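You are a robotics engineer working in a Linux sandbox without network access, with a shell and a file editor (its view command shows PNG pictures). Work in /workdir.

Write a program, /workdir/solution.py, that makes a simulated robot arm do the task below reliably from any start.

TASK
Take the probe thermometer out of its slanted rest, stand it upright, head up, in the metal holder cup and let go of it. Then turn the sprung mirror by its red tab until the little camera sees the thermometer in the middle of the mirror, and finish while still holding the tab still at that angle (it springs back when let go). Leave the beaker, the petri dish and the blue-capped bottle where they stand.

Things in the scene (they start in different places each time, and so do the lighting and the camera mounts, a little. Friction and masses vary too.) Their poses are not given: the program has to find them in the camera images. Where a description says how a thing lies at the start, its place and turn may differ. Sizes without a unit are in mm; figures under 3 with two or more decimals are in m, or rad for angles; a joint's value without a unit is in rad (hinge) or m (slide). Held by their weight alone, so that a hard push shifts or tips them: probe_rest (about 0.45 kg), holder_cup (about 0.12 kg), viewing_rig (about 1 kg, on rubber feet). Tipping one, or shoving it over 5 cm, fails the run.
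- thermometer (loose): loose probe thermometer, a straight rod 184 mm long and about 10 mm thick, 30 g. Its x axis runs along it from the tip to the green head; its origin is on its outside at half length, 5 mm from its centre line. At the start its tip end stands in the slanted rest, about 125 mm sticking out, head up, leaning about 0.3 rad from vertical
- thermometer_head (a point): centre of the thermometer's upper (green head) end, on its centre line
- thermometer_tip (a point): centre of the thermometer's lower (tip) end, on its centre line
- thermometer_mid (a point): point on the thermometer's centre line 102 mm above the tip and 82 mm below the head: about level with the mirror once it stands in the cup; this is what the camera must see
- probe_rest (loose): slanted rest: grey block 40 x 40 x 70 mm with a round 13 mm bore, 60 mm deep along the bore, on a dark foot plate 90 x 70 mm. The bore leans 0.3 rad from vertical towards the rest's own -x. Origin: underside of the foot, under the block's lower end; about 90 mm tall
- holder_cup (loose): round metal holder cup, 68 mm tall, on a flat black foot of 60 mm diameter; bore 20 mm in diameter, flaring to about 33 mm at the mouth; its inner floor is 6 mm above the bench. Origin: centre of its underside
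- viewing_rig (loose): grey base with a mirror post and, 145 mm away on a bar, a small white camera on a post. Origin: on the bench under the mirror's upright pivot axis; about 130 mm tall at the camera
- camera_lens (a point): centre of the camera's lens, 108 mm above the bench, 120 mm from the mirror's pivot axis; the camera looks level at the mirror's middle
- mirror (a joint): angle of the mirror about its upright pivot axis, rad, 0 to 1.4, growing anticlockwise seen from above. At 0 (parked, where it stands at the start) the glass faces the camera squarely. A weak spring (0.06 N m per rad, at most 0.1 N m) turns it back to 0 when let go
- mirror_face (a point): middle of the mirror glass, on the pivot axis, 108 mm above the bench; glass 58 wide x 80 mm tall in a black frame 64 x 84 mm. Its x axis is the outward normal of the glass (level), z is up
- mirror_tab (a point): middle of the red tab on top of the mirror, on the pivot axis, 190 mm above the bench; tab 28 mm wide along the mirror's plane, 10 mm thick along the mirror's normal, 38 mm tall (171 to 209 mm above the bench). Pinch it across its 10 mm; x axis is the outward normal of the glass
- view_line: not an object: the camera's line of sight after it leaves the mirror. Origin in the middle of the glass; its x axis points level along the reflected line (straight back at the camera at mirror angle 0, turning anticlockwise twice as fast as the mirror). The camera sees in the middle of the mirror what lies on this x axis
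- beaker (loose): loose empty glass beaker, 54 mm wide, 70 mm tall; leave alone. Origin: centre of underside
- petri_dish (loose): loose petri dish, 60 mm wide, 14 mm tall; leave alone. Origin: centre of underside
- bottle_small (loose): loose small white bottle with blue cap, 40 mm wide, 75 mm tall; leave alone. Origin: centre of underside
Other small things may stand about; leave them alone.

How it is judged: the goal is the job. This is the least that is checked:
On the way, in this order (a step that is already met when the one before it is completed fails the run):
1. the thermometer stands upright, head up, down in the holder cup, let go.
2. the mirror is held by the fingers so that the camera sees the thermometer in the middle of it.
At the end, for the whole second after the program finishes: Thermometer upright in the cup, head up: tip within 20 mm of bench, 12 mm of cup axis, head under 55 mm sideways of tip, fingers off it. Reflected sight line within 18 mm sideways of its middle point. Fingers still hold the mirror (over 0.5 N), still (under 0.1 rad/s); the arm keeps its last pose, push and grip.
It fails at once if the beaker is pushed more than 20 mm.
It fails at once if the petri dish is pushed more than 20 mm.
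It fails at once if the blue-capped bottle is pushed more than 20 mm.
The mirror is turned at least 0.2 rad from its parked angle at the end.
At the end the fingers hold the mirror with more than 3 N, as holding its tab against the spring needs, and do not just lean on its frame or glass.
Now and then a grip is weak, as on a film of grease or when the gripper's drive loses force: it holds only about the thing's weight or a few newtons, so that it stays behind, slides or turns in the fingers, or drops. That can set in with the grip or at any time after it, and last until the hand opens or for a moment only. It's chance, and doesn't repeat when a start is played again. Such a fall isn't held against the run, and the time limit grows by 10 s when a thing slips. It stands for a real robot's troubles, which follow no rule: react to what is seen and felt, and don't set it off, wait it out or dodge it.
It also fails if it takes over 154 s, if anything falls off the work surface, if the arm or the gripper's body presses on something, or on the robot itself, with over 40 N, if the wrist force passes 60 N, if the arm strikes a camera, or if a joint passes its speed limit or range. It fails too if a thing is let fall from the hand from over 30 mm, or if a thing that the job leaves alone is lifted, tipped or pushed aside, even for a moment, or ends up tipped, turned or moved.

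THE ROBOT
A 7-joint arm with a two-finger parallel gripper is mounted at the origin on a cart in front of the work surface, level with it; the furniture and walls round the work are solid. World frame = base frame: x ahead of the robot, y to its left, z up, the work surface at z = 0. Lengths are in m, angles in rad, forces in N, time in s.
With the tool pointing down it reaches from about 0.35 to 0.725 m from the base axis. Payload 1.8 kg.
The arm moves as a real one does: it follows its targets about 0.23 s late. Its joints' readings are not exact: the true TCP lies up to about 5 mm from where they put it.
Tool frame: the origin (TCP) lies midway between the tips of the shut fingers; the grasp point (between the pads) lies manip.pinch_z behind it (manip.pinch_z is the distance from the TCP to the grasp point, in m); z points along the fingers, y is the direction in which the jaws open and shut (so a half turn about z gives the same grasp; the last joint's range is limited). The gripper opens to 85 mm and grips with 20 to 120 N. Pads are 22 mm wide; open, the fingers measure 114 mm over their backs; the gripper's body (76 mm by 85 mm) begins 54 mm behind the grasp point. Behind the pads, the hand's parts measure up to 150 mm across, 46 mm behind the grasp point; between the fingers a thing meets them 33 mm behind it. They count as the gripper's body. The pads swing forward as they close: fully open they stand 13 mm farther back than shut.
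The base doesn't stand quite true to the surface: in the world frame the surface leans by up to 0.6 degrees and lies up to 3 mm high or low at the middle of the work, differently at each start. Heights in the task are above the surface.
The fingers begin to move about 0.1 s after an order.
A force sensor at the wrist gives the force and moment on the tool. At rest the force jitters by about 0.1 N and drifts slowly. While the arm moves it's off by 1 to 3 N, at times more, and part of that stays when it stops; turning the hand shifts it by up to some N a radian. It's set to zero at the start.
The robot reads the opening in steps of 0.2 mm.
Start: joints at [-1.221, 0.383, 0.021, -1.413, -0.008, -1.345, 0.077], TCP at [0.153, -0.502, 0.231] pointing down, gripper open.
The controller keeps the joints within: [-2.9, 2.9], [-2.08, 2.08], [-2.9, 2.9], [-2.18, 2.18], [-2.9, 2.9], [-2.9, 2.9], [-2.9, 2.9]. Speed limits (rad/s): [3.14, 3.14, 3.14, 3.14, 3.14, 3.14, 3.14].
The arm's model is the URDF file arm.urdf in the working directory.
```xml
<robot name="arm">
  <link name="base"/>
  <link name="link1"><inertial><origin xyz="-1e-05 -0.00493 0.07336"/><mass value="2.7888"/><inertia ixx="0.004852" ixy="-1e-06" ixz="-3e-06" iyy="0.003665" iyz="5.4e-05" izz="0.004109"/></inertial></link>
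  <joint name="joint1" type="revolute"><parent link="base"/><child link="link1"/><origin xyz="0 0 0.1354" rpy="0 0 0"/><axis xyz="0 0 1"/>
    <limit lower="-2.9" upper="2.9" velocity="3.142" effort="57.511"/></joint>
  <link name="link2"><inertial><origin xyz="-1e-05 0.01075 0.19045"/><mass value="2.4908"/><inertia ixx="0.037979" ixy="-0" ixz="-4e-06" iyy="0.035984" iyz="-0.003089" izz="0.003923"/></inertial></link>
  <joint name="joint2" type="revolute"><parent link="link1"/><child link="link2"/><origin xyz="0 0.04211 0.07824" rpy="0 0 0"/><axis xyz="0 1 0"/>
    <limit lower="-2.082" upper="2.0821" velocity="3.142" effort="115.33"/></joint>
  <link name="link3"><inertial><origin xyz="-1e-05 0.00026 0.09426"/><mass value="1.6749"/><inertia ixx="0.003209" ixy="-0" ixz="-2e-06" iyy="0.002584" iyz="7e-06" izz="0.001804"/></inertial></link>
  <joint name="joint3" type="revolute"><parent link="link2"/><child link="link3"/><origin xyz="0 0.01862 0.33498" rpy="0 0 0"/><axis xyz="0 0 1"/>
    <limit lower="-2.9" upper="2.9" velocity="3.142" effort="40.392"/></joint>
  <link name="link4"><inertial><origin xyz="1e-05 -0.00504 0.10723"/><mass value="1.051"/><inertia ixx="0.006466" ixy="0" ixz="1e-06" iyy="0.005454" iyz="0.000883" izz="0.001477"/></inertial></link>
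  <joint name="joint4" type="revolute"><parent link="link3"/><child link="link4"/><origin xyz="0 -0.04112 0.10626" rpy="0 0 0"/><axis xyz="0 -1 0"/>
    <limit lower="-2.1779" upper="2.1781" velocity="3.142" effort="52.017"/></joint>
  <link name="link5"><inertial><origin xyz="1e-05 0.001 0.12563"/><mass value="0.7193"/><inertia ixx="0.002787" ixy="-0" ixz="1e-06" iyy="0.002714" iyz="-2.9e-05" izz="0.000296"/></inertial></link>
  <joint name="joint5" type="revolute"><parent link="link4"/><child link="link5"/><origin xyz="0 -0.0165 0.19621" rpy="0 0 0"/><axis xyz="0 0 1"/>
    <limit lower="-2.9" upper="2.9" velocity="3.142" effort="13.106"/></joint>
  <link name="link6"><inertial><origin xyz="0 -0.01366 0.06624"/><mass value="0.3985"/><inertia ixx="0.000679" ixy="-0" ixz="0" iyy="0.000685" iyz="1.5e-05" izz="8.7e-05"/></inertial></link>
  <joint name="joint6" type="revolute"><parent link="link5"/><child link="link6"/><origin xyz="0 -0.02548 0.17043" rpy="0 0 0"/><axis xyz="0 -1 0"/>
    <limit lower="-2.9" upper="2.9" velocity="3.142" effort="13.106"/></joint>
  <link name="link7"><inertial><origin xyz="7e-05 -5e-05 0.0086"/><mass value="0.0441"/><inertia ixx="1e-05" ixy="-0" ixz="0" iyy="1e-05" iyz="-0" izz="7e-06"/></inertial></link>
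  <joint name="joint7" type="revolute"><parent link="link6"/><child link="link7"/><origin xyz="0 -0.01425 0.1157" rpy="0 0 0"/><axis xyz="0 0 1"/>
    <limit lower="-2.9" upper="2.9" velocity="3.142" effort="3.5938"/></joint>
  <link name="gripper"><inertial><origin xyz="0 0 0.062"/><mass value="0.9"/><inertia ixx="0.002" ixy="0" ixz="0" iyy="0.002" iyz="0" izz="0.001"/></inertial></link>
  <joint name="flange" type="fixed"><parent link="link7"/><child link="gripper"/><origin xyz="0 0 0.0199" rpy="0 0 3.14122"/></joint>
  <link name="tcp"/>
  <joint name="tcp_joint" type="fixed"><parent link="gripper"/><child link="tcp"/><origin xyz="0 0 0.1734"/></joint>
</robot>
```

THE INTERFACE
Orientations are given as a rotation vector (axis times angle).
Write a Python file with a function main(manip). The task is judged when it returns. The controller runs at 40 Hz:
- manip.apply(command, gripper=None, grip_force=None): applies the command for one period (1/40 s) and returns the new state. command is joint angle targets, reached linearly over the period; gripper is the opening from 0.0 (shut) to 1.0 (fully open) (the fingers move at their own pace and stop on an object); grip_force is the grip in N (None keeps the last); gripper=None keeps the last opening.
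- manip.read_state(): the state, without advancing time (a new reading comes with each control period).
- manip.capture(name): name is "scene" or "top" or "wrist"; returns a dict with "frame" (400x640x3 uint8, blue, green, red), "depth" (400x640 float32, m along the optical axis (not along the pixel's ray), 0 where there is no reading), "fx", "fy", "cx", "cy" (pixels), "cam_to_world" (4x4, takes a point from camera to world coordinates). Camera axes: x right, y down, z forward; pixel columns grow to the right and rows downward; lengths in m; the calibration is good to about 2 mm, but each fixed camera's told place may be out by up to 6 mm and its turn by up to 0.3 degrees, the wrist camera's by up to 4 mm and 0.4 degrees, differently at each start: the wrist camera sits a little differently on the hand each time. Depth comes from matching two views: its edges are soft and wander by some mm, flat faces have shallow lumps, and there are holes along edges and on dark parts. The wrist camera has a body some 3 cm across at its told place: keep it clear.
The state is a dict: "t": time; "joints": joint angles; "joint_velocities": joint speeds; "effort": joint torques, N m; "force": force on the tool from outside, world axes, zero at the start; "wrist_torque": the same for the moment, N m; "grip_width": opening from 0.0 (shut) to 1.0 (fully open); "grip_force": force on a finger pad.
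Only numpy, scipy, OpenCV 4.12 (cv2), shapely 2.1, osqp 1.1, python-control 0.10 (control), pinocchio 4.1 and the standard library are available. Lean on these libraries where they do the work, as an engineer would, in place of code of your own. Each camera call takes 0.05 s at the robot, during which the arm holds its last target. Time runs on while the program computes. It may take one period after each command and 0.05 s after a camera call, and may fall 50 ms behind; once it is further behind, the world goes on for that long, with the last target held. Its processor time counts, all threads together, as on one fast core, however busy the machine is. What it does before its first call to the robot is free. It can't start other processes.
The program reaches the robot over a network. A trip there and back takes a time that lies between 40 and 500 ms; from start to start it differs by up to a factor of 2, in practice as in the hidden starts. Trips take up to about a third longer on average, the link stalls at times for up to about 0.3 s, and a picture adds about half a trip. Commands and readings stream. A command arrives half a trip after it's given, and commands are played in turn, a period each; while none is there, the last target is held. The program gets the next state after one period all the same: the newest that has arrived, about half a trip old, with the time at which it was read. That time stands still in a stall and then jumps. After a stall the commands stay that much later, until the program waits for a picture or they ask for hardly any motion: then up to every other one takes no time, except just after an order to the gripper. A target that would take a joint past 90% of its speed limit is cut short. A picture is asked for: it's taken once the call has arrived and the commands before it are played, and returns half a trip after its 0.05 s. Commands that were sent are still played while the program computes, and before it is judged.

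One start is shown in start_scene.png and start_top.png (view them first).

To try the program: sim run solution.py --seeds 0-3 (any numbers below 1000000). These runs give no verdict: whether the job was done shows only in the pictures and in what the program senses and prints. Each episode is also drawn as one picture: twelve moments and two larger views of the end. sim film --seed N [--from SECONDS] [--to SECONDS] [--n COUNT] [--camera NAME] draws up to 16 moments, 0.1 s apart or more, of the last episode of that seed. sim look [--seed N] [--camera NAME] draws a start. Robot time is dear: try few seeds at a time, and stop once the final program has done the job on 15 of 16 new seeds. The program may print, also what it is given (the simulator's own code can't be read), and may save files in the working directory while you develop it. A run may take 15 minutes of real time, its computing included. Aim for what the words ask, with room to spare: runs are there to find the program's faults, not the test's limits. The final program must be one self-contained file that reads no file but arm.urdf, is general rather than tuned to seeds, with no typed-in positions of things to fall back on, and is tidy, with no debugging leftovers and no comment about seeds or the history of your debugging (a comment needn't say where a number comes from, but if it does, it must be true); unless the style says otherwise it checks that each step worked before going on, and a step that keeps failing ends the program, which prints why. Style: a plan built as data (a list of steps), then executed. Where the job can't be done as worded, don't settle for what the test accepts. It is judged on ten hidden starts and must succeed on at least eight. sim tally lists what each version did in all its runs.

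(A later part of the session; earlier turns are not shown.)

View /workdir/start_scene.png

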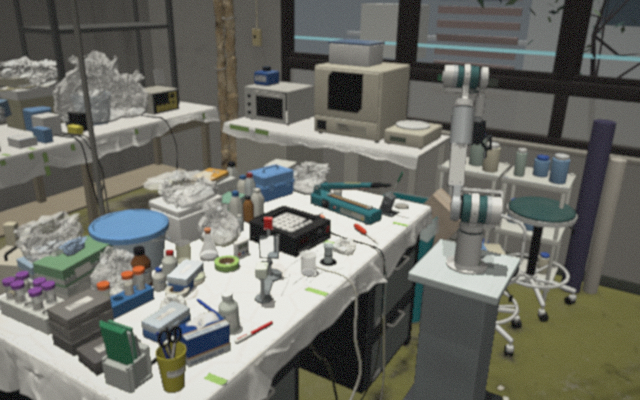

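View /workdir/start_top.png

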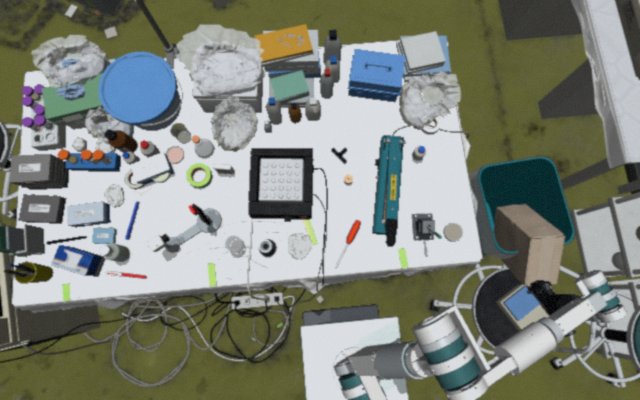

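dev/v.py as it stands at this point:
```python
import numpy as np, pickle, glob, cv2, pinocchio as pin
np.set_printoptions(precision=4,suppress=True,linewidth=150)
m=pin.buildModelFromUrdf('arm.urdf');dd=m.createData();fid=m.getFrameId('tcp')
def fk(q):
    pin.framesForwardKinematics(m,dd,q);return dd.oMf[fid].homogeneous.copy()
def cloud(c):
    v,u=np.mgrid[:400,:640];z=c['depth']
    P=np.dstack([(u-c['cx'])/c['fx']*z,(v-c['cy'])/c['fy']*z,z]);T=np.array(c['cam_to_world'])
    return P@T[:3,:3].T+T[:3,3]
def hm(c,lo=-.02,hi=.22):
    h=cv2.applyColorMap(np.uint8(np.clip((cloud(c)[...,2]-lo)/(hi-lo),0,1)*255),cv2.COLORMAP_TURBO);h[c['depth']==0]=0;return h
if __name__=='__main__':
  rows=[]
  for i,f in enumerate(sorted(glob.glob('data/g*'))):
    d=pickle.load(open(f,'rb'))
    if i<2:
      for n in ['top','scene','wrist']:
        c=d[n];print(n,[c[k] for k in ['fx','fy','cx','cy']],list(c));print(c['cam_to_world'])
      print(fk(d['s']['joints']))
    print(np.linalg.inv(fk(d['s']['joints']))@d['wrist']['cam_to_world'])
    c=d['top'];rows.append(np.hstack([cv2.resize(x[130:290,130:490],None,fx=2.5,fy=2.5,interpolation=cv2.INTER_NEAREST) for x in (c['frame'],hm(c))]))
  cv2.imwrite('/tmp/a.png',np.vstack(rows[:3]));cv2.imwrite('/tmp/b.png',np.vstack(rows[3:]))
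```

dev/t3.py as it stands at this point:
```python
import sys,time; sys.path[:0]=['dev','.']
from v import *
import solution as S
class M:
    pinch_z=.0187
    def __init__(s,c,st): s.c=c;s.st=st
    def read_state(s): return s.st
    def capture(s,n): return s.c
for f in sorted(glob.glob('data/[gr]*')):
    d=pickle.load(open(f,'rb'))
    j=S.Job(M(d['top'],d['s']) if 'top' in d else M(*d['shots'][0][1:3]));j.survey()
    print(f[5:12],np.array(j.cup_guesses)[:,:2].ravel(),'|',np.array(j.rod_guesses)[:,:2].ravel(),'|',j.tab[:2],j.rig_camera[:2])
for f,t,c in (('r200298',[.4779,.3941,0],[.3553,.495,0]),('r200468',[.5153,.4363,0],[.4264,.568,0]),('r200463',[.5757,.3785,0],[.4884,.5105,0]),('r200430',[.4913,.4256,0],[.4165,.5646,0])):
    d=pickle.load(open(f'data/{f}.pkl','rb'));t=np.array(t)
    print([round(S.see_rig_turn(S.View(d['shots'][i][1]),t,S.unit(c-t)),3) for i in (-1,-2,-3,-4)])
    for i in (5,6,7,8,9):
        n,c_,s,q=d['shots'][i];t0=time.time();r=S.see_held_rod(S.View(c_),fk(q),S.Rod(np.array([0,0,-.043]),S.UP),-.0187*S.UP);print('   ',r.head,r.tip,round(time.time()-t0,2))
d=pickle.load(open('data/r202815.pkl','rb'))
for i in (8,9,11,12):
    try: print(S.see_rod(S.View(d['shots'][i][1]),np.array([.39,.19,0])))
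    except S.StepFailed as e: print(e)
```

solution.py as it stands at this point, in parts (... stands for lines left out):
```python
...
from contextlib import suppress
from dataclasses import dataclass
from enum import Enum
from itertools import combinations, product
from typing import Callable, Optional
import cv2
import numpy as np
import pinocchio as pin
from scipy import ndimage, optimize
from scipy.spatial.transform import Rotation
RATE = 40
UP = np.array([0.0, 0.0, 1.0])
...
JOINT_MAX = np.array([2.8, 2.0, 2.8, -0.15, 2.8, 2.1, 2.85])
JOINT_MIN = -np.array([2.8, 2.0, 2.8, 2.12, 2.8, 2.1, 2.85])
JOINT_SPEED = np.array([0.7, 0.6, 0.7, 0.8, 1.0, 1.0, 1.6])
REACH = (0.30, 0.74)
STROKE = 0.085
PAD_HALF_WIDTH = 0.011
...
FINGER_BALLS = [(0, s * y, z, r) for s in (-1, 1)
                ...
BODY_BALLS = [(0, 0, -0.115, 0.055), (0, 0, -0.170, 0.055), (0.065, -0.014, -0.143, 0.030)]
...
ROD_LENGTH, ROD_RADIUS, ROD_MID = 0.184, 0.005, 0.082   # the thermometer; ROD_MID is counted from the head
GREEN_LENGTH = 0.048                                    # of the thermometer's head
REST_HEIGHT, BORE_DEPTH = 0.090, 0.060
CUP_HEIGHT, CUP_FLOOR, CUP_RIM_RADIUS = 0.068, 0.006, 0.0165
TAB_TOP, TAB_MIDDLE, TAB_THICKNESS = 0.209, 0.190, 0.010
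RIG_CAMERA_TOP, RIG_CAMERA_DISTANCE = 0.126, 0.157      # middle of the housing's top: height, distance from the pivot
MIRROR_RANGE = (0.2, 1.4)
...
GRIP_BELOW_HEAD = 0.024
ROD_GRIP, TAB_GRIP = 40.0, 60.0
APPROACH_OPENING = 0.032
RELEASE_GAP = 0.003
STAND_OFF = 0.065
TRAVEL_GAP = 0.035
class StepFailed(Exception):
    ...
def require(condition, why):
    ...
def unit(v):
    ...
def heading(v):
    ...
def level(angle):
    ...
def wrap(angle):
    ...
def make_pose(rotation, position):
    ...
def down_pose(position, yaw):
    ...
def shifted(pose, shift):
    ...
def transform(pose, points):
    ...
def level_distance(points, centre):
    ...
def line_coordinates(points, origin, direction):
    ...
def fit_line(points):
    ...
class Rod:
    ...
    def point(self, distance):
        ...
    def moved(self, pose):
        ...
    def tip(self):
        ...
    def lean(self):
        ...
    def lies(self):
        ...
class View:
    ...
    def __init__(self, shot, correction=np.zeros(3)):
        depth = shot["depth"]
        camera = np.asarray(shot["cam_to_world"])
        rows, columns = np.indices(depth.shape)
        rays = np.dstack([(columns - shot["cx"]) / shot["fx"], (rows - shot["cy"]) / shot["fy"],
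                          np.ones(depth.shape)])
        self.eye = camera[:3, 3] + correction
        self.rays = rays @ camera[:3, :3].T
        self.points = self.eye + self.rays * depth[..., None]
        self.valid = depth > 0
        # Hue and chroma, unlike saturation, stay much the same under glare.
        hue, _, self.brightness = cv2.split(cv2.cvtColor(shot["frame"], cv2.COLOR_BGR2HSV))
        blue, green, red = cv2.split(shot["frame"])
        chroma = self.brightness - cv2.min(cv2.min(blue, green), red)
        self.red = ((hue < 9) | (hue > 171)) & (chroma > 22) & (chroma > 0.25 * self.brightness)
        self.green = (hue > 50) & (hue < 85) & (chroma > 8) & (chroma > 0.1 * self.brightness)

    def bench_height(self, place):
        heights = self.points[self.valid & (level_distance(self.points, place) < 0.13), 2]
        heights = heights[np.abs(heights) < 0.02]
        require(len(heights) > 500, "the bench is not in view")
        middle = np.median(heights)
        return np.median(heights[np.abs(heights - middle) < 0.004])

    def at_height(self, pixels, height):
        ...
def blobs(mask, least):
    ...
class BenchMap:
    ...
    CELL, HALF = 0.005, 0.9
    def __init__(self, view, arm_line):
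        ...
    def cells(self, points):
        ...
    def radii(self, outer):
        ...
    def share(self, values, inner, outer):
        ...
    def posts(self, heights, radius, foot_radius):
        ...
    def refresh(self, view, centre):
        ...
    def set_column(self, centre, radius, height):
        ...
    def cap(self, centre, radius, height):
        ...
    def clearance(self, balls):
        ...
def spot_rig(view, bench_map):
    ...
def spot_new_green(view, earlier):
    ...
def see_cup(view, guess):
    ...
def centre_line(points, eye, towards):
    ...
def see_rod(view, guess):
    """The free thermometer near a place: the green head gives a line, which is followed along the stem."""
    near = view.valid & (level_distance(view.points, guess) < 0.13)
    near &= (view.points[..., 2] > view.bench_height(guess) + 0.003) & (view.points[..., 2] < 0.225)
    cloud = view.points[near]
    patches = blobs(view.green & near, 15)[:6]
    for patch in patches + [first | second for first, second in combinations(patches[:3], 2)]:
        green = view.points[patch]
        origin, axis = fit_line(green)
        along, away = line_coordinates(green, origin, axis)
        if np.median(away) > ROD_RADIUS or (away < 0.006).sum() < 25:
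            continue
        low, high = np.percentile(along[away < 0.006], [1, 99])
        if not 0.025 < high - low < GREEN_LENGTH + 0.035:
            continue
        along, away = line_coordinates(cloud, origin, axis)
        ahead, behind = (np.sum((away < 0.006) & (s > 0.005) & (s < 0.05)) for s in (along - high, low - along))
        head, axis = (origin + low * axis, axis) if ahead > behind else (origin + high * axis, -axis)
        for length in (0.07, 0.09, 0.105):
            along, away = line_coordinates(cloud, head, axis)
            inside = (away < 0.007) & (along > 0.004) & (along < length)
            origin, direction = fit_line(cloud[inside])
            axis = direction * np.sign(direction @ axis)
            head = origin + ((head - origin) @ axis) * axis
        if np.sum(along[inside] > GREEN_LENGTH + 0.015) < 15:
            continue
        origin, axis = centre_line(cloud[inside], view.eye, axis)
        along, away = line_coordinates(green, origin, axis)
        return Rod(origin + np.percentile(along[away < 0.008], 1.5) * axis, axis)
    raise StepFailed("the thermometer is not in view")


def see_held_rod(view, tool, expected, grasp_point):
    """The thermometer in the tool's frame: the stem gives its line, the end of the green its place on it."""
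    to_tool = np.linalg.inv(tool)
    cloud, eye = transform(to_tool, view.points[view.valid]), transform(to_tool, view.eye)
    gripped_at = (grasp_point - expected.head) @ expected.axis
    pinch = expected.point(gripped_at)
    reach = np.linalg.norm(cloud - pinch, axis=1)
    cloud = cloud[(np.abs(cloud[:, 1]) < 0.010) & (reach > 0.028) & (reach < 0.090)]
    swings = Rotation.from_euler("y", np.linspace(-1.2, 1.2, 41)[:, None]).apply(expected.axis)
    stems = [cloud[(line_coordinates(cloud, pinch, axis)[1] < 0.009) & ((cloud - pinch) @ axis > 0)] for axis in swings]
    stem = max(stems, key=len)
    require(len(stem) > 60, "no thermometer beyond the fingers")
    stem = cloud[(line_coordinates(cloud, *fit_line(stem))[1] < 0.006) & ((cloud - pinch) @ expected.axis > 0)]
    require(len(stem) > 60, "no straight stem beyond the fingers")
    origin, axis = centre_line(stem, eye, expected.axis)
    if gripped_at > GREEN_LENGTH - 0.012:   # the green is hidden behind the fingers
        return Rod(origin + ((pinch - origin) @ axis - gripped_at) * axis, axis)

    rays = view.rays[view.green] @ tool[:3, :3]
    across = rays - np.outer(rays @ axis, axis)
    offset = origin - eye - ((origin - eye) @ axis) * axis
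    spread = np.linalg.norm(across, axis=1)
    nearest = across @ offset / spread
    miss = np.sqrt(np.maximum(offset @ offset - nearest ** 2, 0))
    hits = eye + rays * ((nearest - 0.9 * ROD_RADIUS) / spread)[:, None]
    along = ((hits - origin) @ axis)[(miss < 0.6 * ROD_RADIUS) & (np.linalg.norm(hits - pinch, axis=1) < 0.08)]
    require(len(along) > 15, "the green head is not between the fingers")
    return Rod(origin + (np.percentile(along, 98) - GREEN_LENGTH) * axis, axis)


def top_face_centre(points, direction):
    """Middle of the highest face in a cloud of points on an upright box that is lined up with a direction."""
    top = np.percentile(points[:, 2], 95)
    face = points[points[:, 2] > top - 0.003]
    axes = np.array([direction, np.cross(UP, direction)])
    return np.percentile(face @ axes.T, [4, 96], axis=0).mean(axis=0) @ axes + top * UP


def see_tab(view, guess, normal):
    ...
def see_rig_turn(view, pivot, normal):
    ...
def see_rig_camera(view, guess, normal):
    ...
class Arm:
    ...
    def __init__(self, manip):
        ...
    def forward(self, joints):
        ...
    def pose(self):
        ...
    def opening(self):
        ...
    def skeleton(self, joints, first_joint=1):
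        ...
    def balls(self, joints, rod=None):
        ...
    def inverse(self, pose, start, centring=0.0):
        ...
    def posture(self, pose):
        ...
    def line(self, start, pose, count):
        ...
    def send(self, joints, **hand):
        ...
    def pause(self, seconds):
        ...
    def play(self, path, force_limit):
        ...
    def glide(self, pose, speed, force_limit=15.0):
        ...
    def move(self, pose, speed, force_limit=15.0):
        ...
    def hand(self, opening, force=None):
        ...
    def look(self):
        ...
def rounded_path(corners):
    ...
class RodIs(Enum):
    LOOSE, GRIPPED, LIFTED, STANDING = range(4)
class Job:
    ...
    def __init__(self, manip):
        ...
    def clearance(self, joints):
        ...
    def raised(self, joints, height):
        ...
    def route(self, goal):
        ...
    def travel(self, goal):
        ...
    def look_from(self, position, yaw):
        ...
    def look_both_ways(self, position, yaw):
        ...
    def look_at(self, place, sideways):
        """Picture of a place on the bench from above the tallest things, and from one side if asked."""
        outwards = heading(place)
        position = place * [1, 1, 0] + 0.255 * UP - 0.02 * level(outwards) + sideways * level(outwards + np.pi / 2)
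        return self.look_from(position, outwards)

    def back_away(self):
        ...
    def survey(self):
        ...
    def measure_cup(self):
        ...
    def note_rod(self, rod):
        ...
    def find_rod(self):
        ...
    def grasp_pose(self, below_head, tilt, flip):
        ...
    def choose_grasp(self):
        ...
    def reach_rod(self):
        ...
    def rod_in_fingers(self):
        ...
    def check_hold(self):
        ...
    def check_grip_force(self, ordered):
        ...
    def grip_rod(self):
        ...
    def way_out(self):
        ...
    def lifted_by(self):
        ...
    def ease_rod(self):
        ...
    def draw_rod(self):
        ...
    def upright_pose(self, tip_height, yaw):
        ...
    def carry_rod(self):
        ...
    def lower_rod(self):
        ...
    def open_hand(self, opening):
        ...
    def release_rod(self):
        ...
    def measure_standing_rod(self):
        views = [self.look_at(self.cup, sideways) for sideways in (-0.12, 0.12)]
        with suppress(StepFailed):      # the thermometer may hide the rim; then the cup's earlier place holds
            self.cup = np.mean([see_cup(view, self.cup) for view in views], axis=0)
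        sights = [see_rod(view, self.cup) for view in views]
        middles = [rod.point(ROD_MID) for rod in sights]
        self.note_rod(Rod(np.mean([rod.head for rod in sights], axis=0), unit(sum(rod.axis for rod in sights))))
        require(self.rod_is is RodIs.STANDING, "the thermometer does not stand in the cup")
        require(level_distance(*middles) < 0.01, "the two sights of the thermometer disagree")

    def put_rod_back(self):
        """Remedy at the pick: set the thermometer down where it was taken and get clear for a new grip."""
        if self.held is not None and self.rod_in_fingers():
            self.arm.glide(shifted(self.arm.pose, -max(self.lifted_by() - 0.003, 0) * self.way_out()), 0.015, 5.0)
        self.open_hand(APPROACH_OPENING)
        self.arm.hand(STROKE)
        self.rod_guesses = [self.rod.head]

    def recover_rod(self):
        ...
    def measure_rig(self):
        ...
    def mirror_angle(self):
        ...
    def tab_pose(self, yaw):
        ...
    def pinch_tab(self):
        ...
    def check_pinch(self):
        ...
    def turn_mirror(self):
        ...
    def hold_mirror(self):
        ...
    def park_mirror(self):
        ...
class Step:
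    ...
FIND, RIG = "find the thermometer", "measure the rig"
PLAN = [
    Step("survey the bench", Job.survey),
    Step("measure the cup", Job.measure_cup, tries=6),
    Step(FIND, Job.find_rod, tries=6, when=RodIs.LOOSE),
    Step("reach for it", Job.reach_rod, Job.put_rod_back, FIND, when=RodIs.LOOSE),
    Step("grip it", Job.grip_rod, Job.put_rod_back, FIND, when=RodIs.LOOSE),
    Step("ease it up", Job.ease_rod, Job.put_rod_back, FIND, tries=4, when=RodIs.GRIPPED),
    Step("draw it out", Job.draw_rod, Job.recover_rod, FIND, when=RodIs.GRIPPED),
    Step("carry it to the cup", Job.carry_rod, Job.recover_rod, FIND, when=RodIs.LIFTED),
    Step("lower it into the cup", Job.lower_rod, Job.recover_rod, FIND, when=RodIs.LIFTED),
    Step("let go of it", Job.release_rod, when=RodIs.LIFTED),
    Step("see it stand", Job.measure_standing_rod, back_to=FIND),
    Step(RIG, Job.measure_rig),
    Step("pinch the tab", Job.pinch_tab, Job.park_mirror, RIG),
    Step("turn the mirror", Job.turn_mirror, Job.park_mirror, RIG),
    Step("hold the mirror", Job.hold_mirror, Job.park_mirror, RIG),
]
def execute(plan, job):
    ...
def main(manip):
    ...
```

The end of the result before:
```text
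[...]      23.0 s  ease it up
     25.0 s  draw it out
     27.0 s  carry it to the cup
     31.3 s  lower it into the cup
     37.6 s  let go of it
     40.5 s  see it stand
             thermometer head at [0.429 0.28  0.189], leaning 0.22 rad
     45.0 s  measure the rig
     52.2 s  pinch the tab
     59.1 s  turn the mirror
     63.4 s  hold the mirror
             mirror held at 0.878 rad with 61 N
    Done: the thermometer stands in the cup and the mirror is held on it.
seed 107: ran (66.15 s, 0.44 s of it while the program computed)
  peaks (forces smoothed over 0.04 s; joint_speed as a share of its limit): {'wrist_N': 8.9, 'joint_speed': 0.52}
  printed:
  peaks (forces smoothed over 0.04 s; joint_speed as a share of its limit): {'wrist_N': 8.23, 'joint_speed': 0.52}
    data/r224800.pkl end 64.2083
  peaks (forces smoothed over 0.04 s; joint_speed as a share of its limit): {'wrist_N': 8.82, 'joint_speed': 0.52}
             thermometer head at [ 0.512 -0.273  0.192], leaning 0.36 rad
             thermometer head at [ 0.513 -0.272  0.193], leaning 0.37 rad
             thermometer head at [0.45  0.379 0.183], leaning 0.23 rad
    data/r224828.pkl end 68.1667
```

```bash
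cd /workdir; python3 - <<'E'
import sys; sys.path[:0]=['dev','.']
from v import *
import solution as S
rows=[]
for f,idx in (('r224800',(3,4,-6,-5)),('r224828',(3,4,-6,-5))):
  d=pickle.load(open(f'data/{f}.pkl','rb'));print(f,len(d['shots']))
  a=[];b=[]
  for i in idx:
    c=d['shots'][i][1];v=S.View(c);im=c['frame'].copy();im[v.green]=(0,255,0);im[v.green&~v.valid]=(0,0,255)
    a.append(c['frame'][60:330,100:580]);b.append(im[60:330,100:580])
  rows+=[np.hstack(a),np.hstack(b)]
cv2.imwrite('/tmp/a.png',np.vstack(rows))
E
```

View /tmp/a.png

View /workdir/pics/film_39_106.png

```text
r224800 17
r224828 16
```

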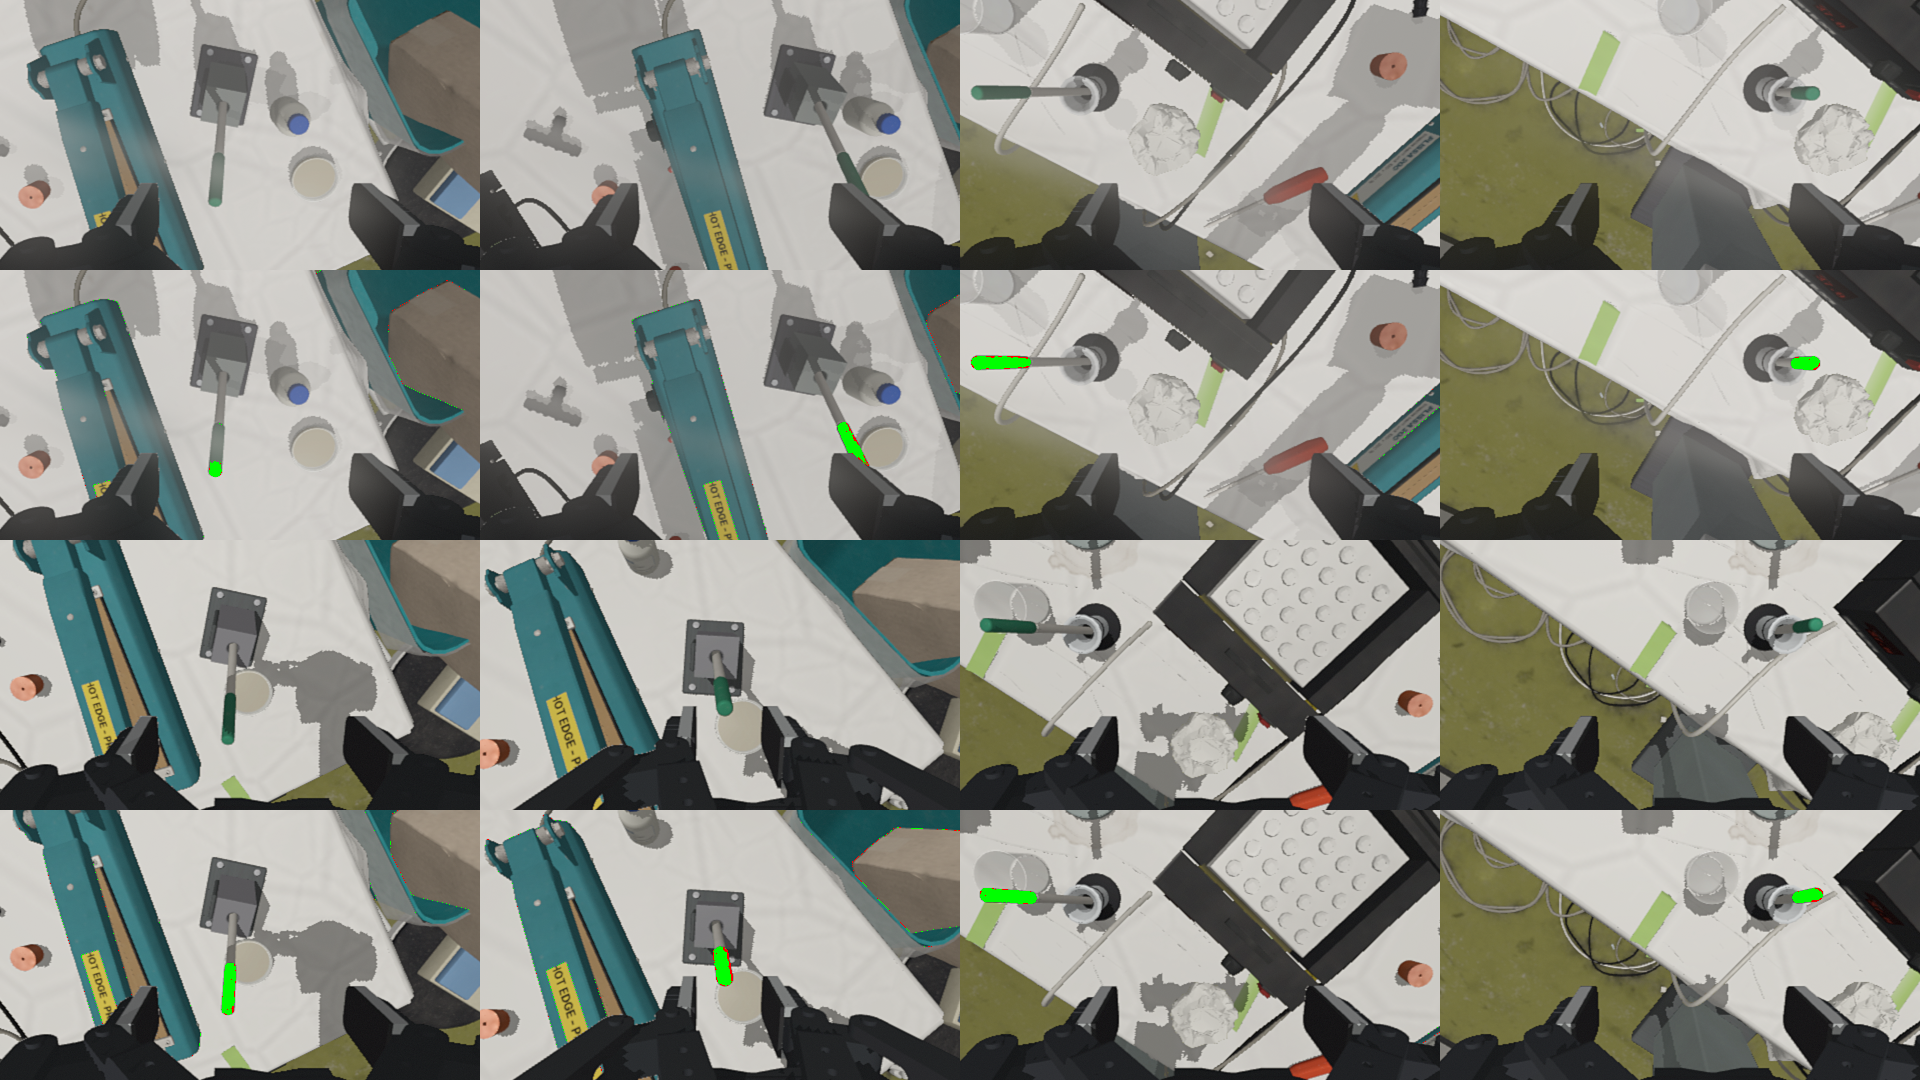

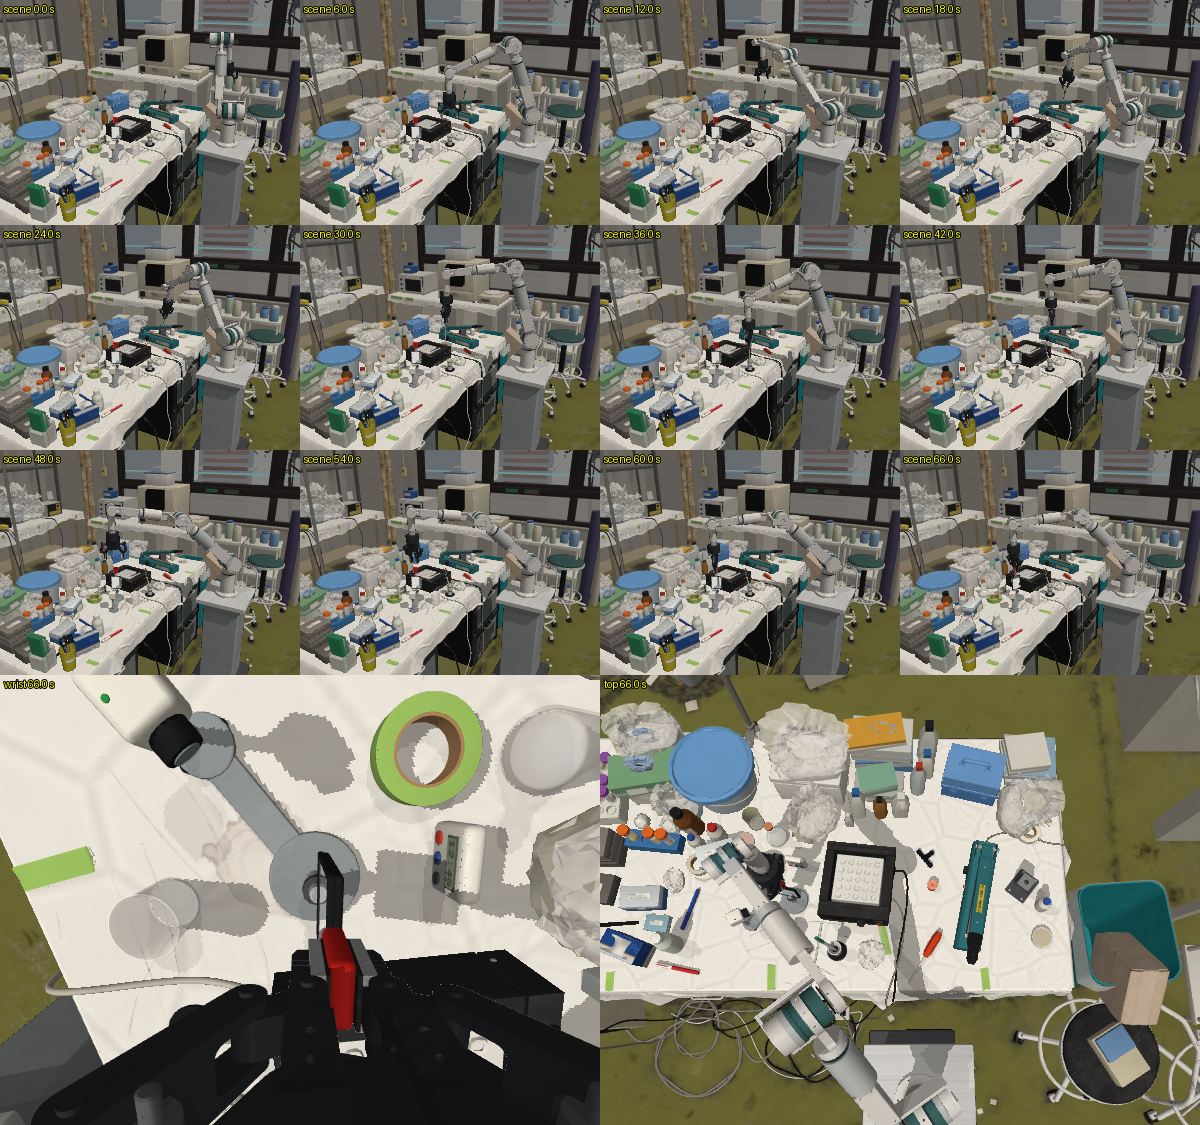

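```bash
cd /workdir; python3 - <<'E'
import sys; sys.path[:0]=['dev','.']
from v import *
import solution as S
d=pickle.load(open('data/r224800.pkl','rb'))
im=d['shots'][3][1]['frame'];print(im[205:265:6,318].tolist())
a=[];b=[];g=[]
for i in (5,6,7,8,9,10):
    n,c,s,q=d['shots'][i];v=S.View(c);im=c['frame'].copy();im[v.green]=(0,255,0)
    f=cv2.GaussianBlur(c['frame'].astype(np.float32),(0,0),.8);x=f[...,1]-(f[...,0]+f[...,2])/2
    z=lambda x:cv2.resize(x[150:330,300:400],None,fx=3,fy=3,interpolation=0)
    a.append(z(c['frame']));b.append(z(im));g.append(z(cv2.applyColorMap(np.uint8(np.clip(x*10+50,0,255)),cv2.COLORMAP_TURBO)))
    if i>5: r=S.see_held_rod(v,fk(q),S.Rod(np.array([0,0,-.043]),S.UP),-.0187*S.UP);print(r.head,r.tip)
print(c['frame'][195:260:5,345].tolist())
cv2.imwrite('/tmp/a.png',np.vstack([np.hstack(a),np.hstack(b),np.hstack(g)]))
E
```

View /tmp/a.png

```text
[[128, 133, 136], [135, 140, 142], [113, 121, 111], [123, 130, 123], [127, 135, 128], [127, 135, 128], [123, 131, 123], [115, 124, 114], [109, 118, 106], [117, 135, 102]]
[ 0.0003  0.0005 -0.0561] [0.0008 0.0007 0.1279]
[-0.0005  0.0008 -0.0571] [0.0008 0.0002 0.1269]
[-0.0011  0.0011 -0.06  ] [ 0.0022 -0.0009  0.1239]
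[-0.0009  0.0011 -0.0682] [ 0.002  -0.0001  0.1158]
[-0.0007  0.0004 -0.0677] [ 0.0019 -0.0001  0.1162]
[[110, 114, 115], [111, 116, 118], [110, 114, 117], [111, 115, 118], [114, 117, 119], [116, 120, 122], [118, 122, 125], [122, 126, 128], [118, 122, 125], [111, 114, 117], [94, 96, 97], [86, 88, 90], [77, 79, 79]]
```

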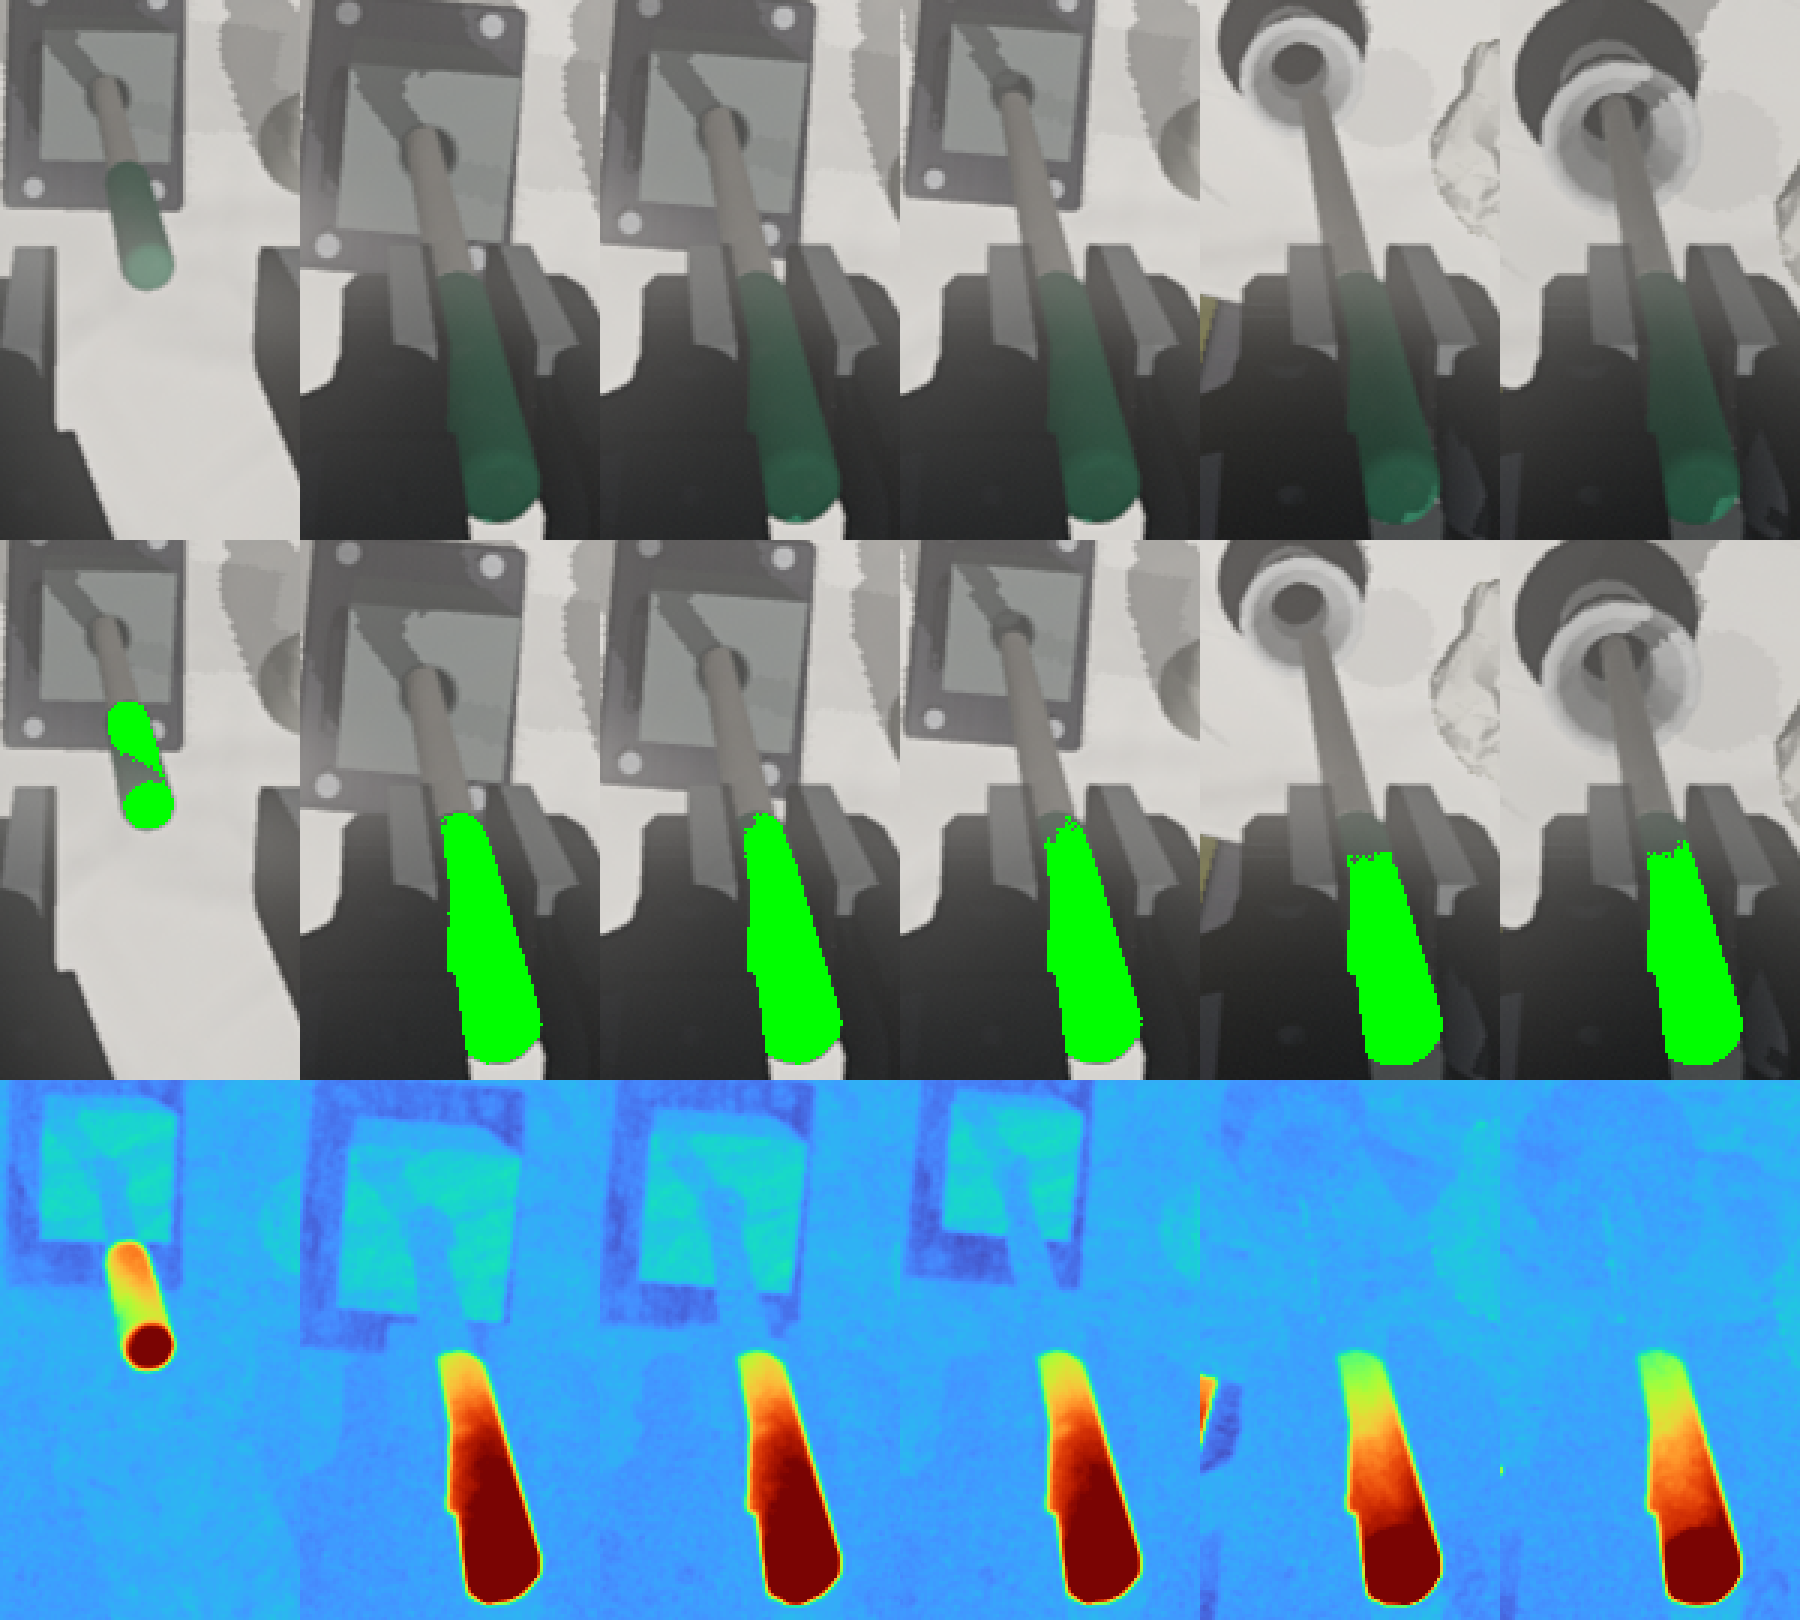

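```bash
cd /workdir; python3 - <<'E'
exec(open('dev/ed.py').read())
between("        # Hue and chroma","    def bench_height",'''        # Glare washes colours out but leaves their hue, so the hue decides and little chroma is asked for.
        frame = cv2.blur(shot["frame"], (2, 2))
        hue, _, self.brightness = cv2.split(cv2.cvtColor(frame, cv2.COLOR_BGR2HSV))
        blue, green, red = cv2.split(frame)
        chroma = self.brightness - cv2.min(cv2.min(blue, green), red)
        self.red = ((hue < 9) | (hue > 171)) & (chroma > 22) & (chroma > 0.2 * self.brightness)
        self.faint_green = (hue > 48) & (hue < 85) & (chroma > 4) & (chroma > 0.04 * self.brightness)
        self.green = self.faint_green & (chroma > 8) & (chroma > 0.1 * self.brightness)

''')
rep('''        frame = cv2.blur(shot["frame"], (2, 2))
''','''        frame = cv2.GaussianBlur(shot["frame"], (3, 3), 0.6)
''')
rep('''    patches = blobs(view.green & near, 15)[:6]
    for patch in patches + [first | second for first, second in combinations(patches[:3], 2)]:
''','''    patches = blobs(view.green & near, 15)[:5]
    pairs = [first | second for first, second in combinations(patches[:3], 2)]
    for patch in patches + blobs(view.faint_green & near, 30)[:4] + pairs:
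''')
rep('''        along, away = line_coordinates(green, origin, axis)
        return Rod(origin + np.percentile(along[away < 0.008], 1.5) * axis, axis)
''','''        along, away = line_coordinates(view.points[view.faint_green & near], origin, axis)
        if np.sum(away < 0.008) > 25:
            return Rod(origin + np.percentile(along[away < 0.008], 1.5) * axis, axis)
''')
rep("the end of the green its place on it","the head's end its place on it")
rep("    if gripped_at > GREEN_LENGTH - 0.012:   # the green is hidden behind the fingers","    if gripped_at > GRIP_BELOW_HEAD + 0.012:    # the head's end is hidden behind the hand")
between("    rays = view.rays[view.green]","def top_face_centre",'''    # The head's end is the farthest back that a ray through a green pixel leaves the rod's cylinder.
    rays = view.rays[view.green] @ tool[:3, :3]
    across = rays - np.outer(rays @ axis, axis)
    offset = origin - eye - ((origin - eye) @ axis) * axis
    spread = np.linalg.norm(across, axis=1)
    nearest = across @ offset / spread
    miss = np.sqrt(np.maximum(offset @ offset - nearest ** 2, 0))
    exits = eye + rays * ((nearest + 0.8 * ROD_RADIUS) / spread)[:, None]
    along = ((exits - origin) @ axis)[(miss < 0.6 * ROD_RADIUS) & (np.linalg.norm(exits - pinch, axis=1) < 0.06)]
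    require(len(along) > 15, "the green head is not between the fingers")
    return Rod(origin + np.percentile(along, 2) * axis, axis)


''')
between("        sights = [see_rod(view, self.cup) for","    def put_rod_back",'''        sights = []
        for view in views:
            with suppress(StepFailed):  # from one side it may be seen end on
                rod = see_rod(view, self.cup)
                sights.append((abs(unit(rod.head - view.eye) @ rod.axis), rod))
        require(sights, "the thermometer is not in view")
        self.note_rod(min(sights, key=lambda sight: sight[0])[1])
        require(self.rod_is is RodIs.STANDING, "the thermometer does not stand in the cup")

''')
rep('''        position = place * [1, 1, 0] + 0.255 * UP - 0.02 * level(outwards) + sideways * level(outwards + np.pi / 2)
        return self.look_from(position, outwards)''','''        aside = sideways * level(outwards + np.pi / 2) - (0.04 if sideways else 0.02) * level(outwards)
        return self.look_from(place * [1, 1, 0] + 0.255 * UP + aside, outwards)''')
save()
E
cat > dev/t5.py <<'E'
import sys,time; sys.path[:0]=['dev','.']
from v import *
import solution as S
np.set_printoptions(precision=1)
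for f in sorted(glob.glob('data/r*')):
    d=pickle.load(open(f,'rb'));H=[];R=[];Tb=[]
    for i,(n,c,s,q) in enumerate(d['shots']):
        if n!='wrist':continue
        T=fk(q);v=S.View(c);p=T[:3,3]
        if 1<s['grip_force']<50 and abs(s['grip_width']*85-9)>1.5:continue
        if 1<s['grip_force']<50 and s['grip_width']*85>8.6:
            try:H.append(S.see_held_rod(v,T,S.Rod(np.array([0,0,-.043]),S.UP),-.0187*S.UP).head[2]*1000)
            except S.StepFailed as e:H.append(np.nan)
        elif s['grip_force']<1 and p[1]<-.15 and i<7 and i>2:
            try:R.append(S.see_rod(v,p).head[2]*1000)
            except S.StepFailed as e:R.append(np.nan)
        elif s['grip_force']<1 and i in(len(d['shots'])-6,len(d['shots'])-5) and d['shots'][-1][2]['grip_force']>50:
            cup=np.mean([fk(d['shots'][k][3])[:3,3] for k in(-6,-5)],0)
            try:Tb+=list(S.see_rod(v,cup).point(.082)*1000)
            except S.StepFailed as e:Tb+=[np.nan]
    print(f[5:12],np.array(R),np.array(H),np.array(Tb))
d=pickle.load(open('data/r208495.pkl','rb'))
for n,c,s,q in d['shots']:
    if abs(s['grip_width']*85-8)<.3: print(S.see_held_rod(S.View(c),fk(q),S.Rod(np.array([-.0235,0,-.0075]),S.unit(np.array([.18,0,.035]))),-.0187*S.UP).head*1000)
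d=pickle.load(open('data/r224800.pkl','rb'))
for i in (-4,-3,-2):
    c=d['shots'][i][1];v=S.View(c);k=v.red&(v.points[...,2]>.18);f=c['frame'][k].astype(int);print(k.sum(),np.percentile(100*np.ptp(f,axis=1)/f.max(1),[5,50]))
E
OMP_NUM_THREADS=1 python3 dev/t5.py;OMP_NUM_THREADS=1 python3 dev/t3.py | grep "|" | sed 's/  */ /g' | awk -F'|' '{print substr($1,1,26),"|",substr($2,1,18),"|",$3}'
```

```text
r195644 [200.8] [] []
r196423 [195.1 194.9] [-38.8 -38.5 -40.8 -39.7] [450.2 256.5 107.3 454.3 248.3 108.2]
r200298 [204.8 204.4] [-41.5 -41.2 -41.7 -41.7 -40.3] [396.7 245.7 114.1 396.1 245.8 113. ]
r200430 [201.3 201.8] [-42.  -40.7 -41.8 -39.7 -39.8] [430.7 289.6 108.1 430.5 288.8 107.6]
r200463 [200.8 201.4] [-43.  -41.4 -41.5 -42.  -42.1] [343.4 234.1 107.9 342.2 234.1 107.9]
r200468 [198.4 198.3] [-41.7 -39.4 -41.4 -41.4 -40.9] [444.1 278.6 110.7 444.8 278.8 110.1]
r202442 [197.7 196.9] [-40.6 -39.7 -41.4] []
r202563 [204.9 204.9] [-41.9 -42.7 -41.7 -41.7 -42.7] [398.6 150.8 111.5 396.8 151.8 109.4]
r202585 [201.3 201.5] [-41.  -41.  -40.9 -41.  -40.9] [356.3 241.1 111.6 355.  241.3 111.8]
r202815 [198.2 196.3] [-42.7 -41.6 -40.4] []
r207699 [206.7 206.1] [-40.6 -42.9 -40.4] []
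r207834 [196.8 195.9] [-41.5 -42.5 -43. ] []
r208495 [200.4 200.8] [-41.1 -40.  -40.1] [407.3 224.4 107.4 406.5 224.1 104.9]
r209430 [199.8 201.4] [-43.1 -41.6 -42.6 -42.8 -42.7 -42.8 -42.4 -41.4] [390.2 244.3 111.9 389.3 244.2 111.4]
r211717 [208.6 208.6] [-40.2 -40.  -39.6 -39.7 -40.9] [408.8 324.1 113.6 407.8 324.9 112. ]
r211811 [203.7 204.2] [-41.6 -41.8 -41.4 -42.4 -42.9] [346.8 205.6 108.  347.2 205.5 105.8]
r212016 [199.1 199.6] [-40.8 -40.2 -41.1 -39.3 -40.5] [417.5 163.9 105.9 417.3 164.9 105.7]
r212160 [205.2 205.3 205.4 205.5] [-42.4 -43.5 -41.4 -42.2 -41.9] [383.6 315.6 110.9 383.  316.4 110.7]
r213520 [195.6 197.2] [-42.4 -41.4 -41.8 -41.2 -40.9] [370.6 318.4 109.  370.8 319.4 107.4]
r213669 [199.  199.1] [-42.9 -42.5 -42.5 -43.4 -42.7] [376.2 168.1 106.  375.7 167.  104.2]
r213880 [197.1 197.6] [-43.2 -42.9 -42.  -42.3 -42.1] [411.1 173.2 107.3 410.8 172.  107.4]
r214112 [201.9 202. ] [-40.9 -21.2 -40.5 -39.5 -41.1 -41.8 -41. ] [397.8 164.4 109.4 398.2 163.8 107.5]
r218250 [200.3 200.1] [-42.3 -41.  -41.3 -42.2] [nan nan]
r224800 [199.4 191.1 199.7] [-52.3 -51.6 -50.6 -51.6 -52.1] [418.5 265.3 109.8 418.4 264.5 108. ]
r224828 [192.1 193. ] [-41.3 -40.8 -40.7 -41.  -41.8] [450.3 362.  103.7 451.2 362.5 103.1]
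[-27.1   1.   -7.7]
[-26.9   0.6  -7.9]
[-27.    0.7  -8.2]
[-27.4   0.9  -8.3]
800 [32.9 47.7]
1215 [37.4 49.2]
1052 [32.1 42.5]
g0_1042 [ 0.42 0.195 0.53  |  [ 0.63 -0.29 0.50 |  [0.5206 0.4257] [0.415 0.5486]
g1_1045 [ 0.405 0.25 0.44  |  [ 0.465 -0.325 0. |  [0.5303 0.4172] [0.4308 0.5371]
g2_1044 [ 0.465 0.235 0.43 |  [ 0.515 -0.37 0.7 |  [0.5852 0.3964] [0.5055 0.5282]
g3_1047 [ 0.385 0.285 0.67 |  [ 0.525 -0.36 0.5 |  [0.5037 0.4076] [0.4386 0.5538]
g4_1077 [ 0.39 0.32 0.365  |  [ 0.57 -0.34 0.52 |  [0.4885 0.4238] [0.402 0.559]
g5_1074 [ 0.35 0.23 0.39 0 |  [ 0.565 -0.305 0. |  [0.5351 0.4076] [0.435 0.5279]
r195644 [ 0.42 0.195 0.53  |  [ 0.63 -0.29 0.50 |  [0.5206 0.4257] [0.415 0.5486]
r196423 [ 0.465 0.235 0.43 |  [ 0.515 -0.37 0.7 |  [0.5852 0.3964] [0.5055 0.5282]
r200298 [ 0.41 0.225 0.545 |  [ 0.49 -0.305 0.5 |  [0.482 0.3913] [0.3594 0.4888]
r200430 [ 0.45 0.275 0.43  |  [ 0.6 -0.35 0.525 |  [0.502 0.4235] [0.425 0.564]
r200463 [0.36 0.235 0.445  |  [ 0.52 -0.38 0.53 |  [0.577 0.371] [0.49 0.5062]
r200468 [ 0.46 0.26 0.45 0 |  [ 0.46 -0.31 0.51 |  [0.5197 0.4348] [0.4318 0.565 ]
r202442 [ 0.395 0.245 0.46 |  [ 0.495 -0.38 0.5 |  [0.6075 0.3666] [0.5213 0.4933]
r202563 [ 0.415 0.145 0.41 |  [ 0.44 -0.29 0.53 |  [0.5053 0.4222] [0.4056 0.5406]
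r202585 [0.37 0.23 0.43 0. |  [ 0.63 -0.305 0.5 |  [0.5227 0.4062] [0.405 0.515]
r202815 [0.385 0.245 0.44  |  [ 0.59 -0.37 0.52 |  [0.5541 0.4217] [0.455 0.54 ]
r207699 [0.43 0.25 0.55 0. |  [ 0.6 -0.33 0.525 |  [0.5607 0.3966] [0.447 0.511]
r207834 [ 0.395 0.245 0.42 |  [ 0.5 -0.36 0.51  |  [0.5365 0.3959] [0.415 0.495]
r208495 [ 0.39 0.235 0.665 |  [ 0.53 -0.3 0.51  |  [0.5737 0.3866] [0.5045 0.5282]
r209430 [ 0.38 0.265 0.68  |  [ 0.525 -0.355 0. |  [0.565 0.3778] [0.4575 0.4925]
r211717 [ 0.395 0.325 0.43 |  [ 0.52 -0.38 0.51 |  [0.5557 0.4238] [0.4628 0.5511]
r211811 [ 0.36 0.2 0.435 0 |  [ 0.56 -0.32 0.50 |  [0.5514 0.3695] [0.4657 0.5014]
r212016 [0.425 0.15 0.375  |  [ 0.44 -0.34 0.51 |  [0.4971 0.3722] [0.4242 0.5158]
r212160 [ 0.405 0.315 0.43 |  [ 0.59 -0.365 0.5 |  [0.5385 0.4096] [0.426 0.5215]
r213520 [ 0.37 0.305 0.475 |  [ 0.455 -0.285 0. |  [0.4975 0.4321] [0.4004 0.5542]
r213669 [ 0.39 0.175 0.39  |  [ 0.435 -0.345 0. |  [0.5202 0.4615] [0.4279 0.5936]
r213880 [ 0.42 0.155 0.365 |  [ 0.52 -0.35 0.51 |  [0.4762 0.4008] [0.3912 0.5337]
r214112 [ 0.415 0.155 0.39 |  [ 0.46 -0.34 0.52 |  [0.5391 0.4073] [0.465 0.55 ]
r218250 [ 0.42 0.195 0.53  |  [ 0.63 -0.29 0.50 |  [0.5206 0.4257] [0.415 0.5486]
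r224800 [ 0.42 0.24 0.56 - |  [ 0.62 -0.335 0.7 |  [0.573 0.3733] [0.4979 0.5136]
r224828 [ 0.455 0.35 0.445 |  [ 0.56 -0.31 0.51 |  [0.566 0.4253] [0.4758 0.5508]
```

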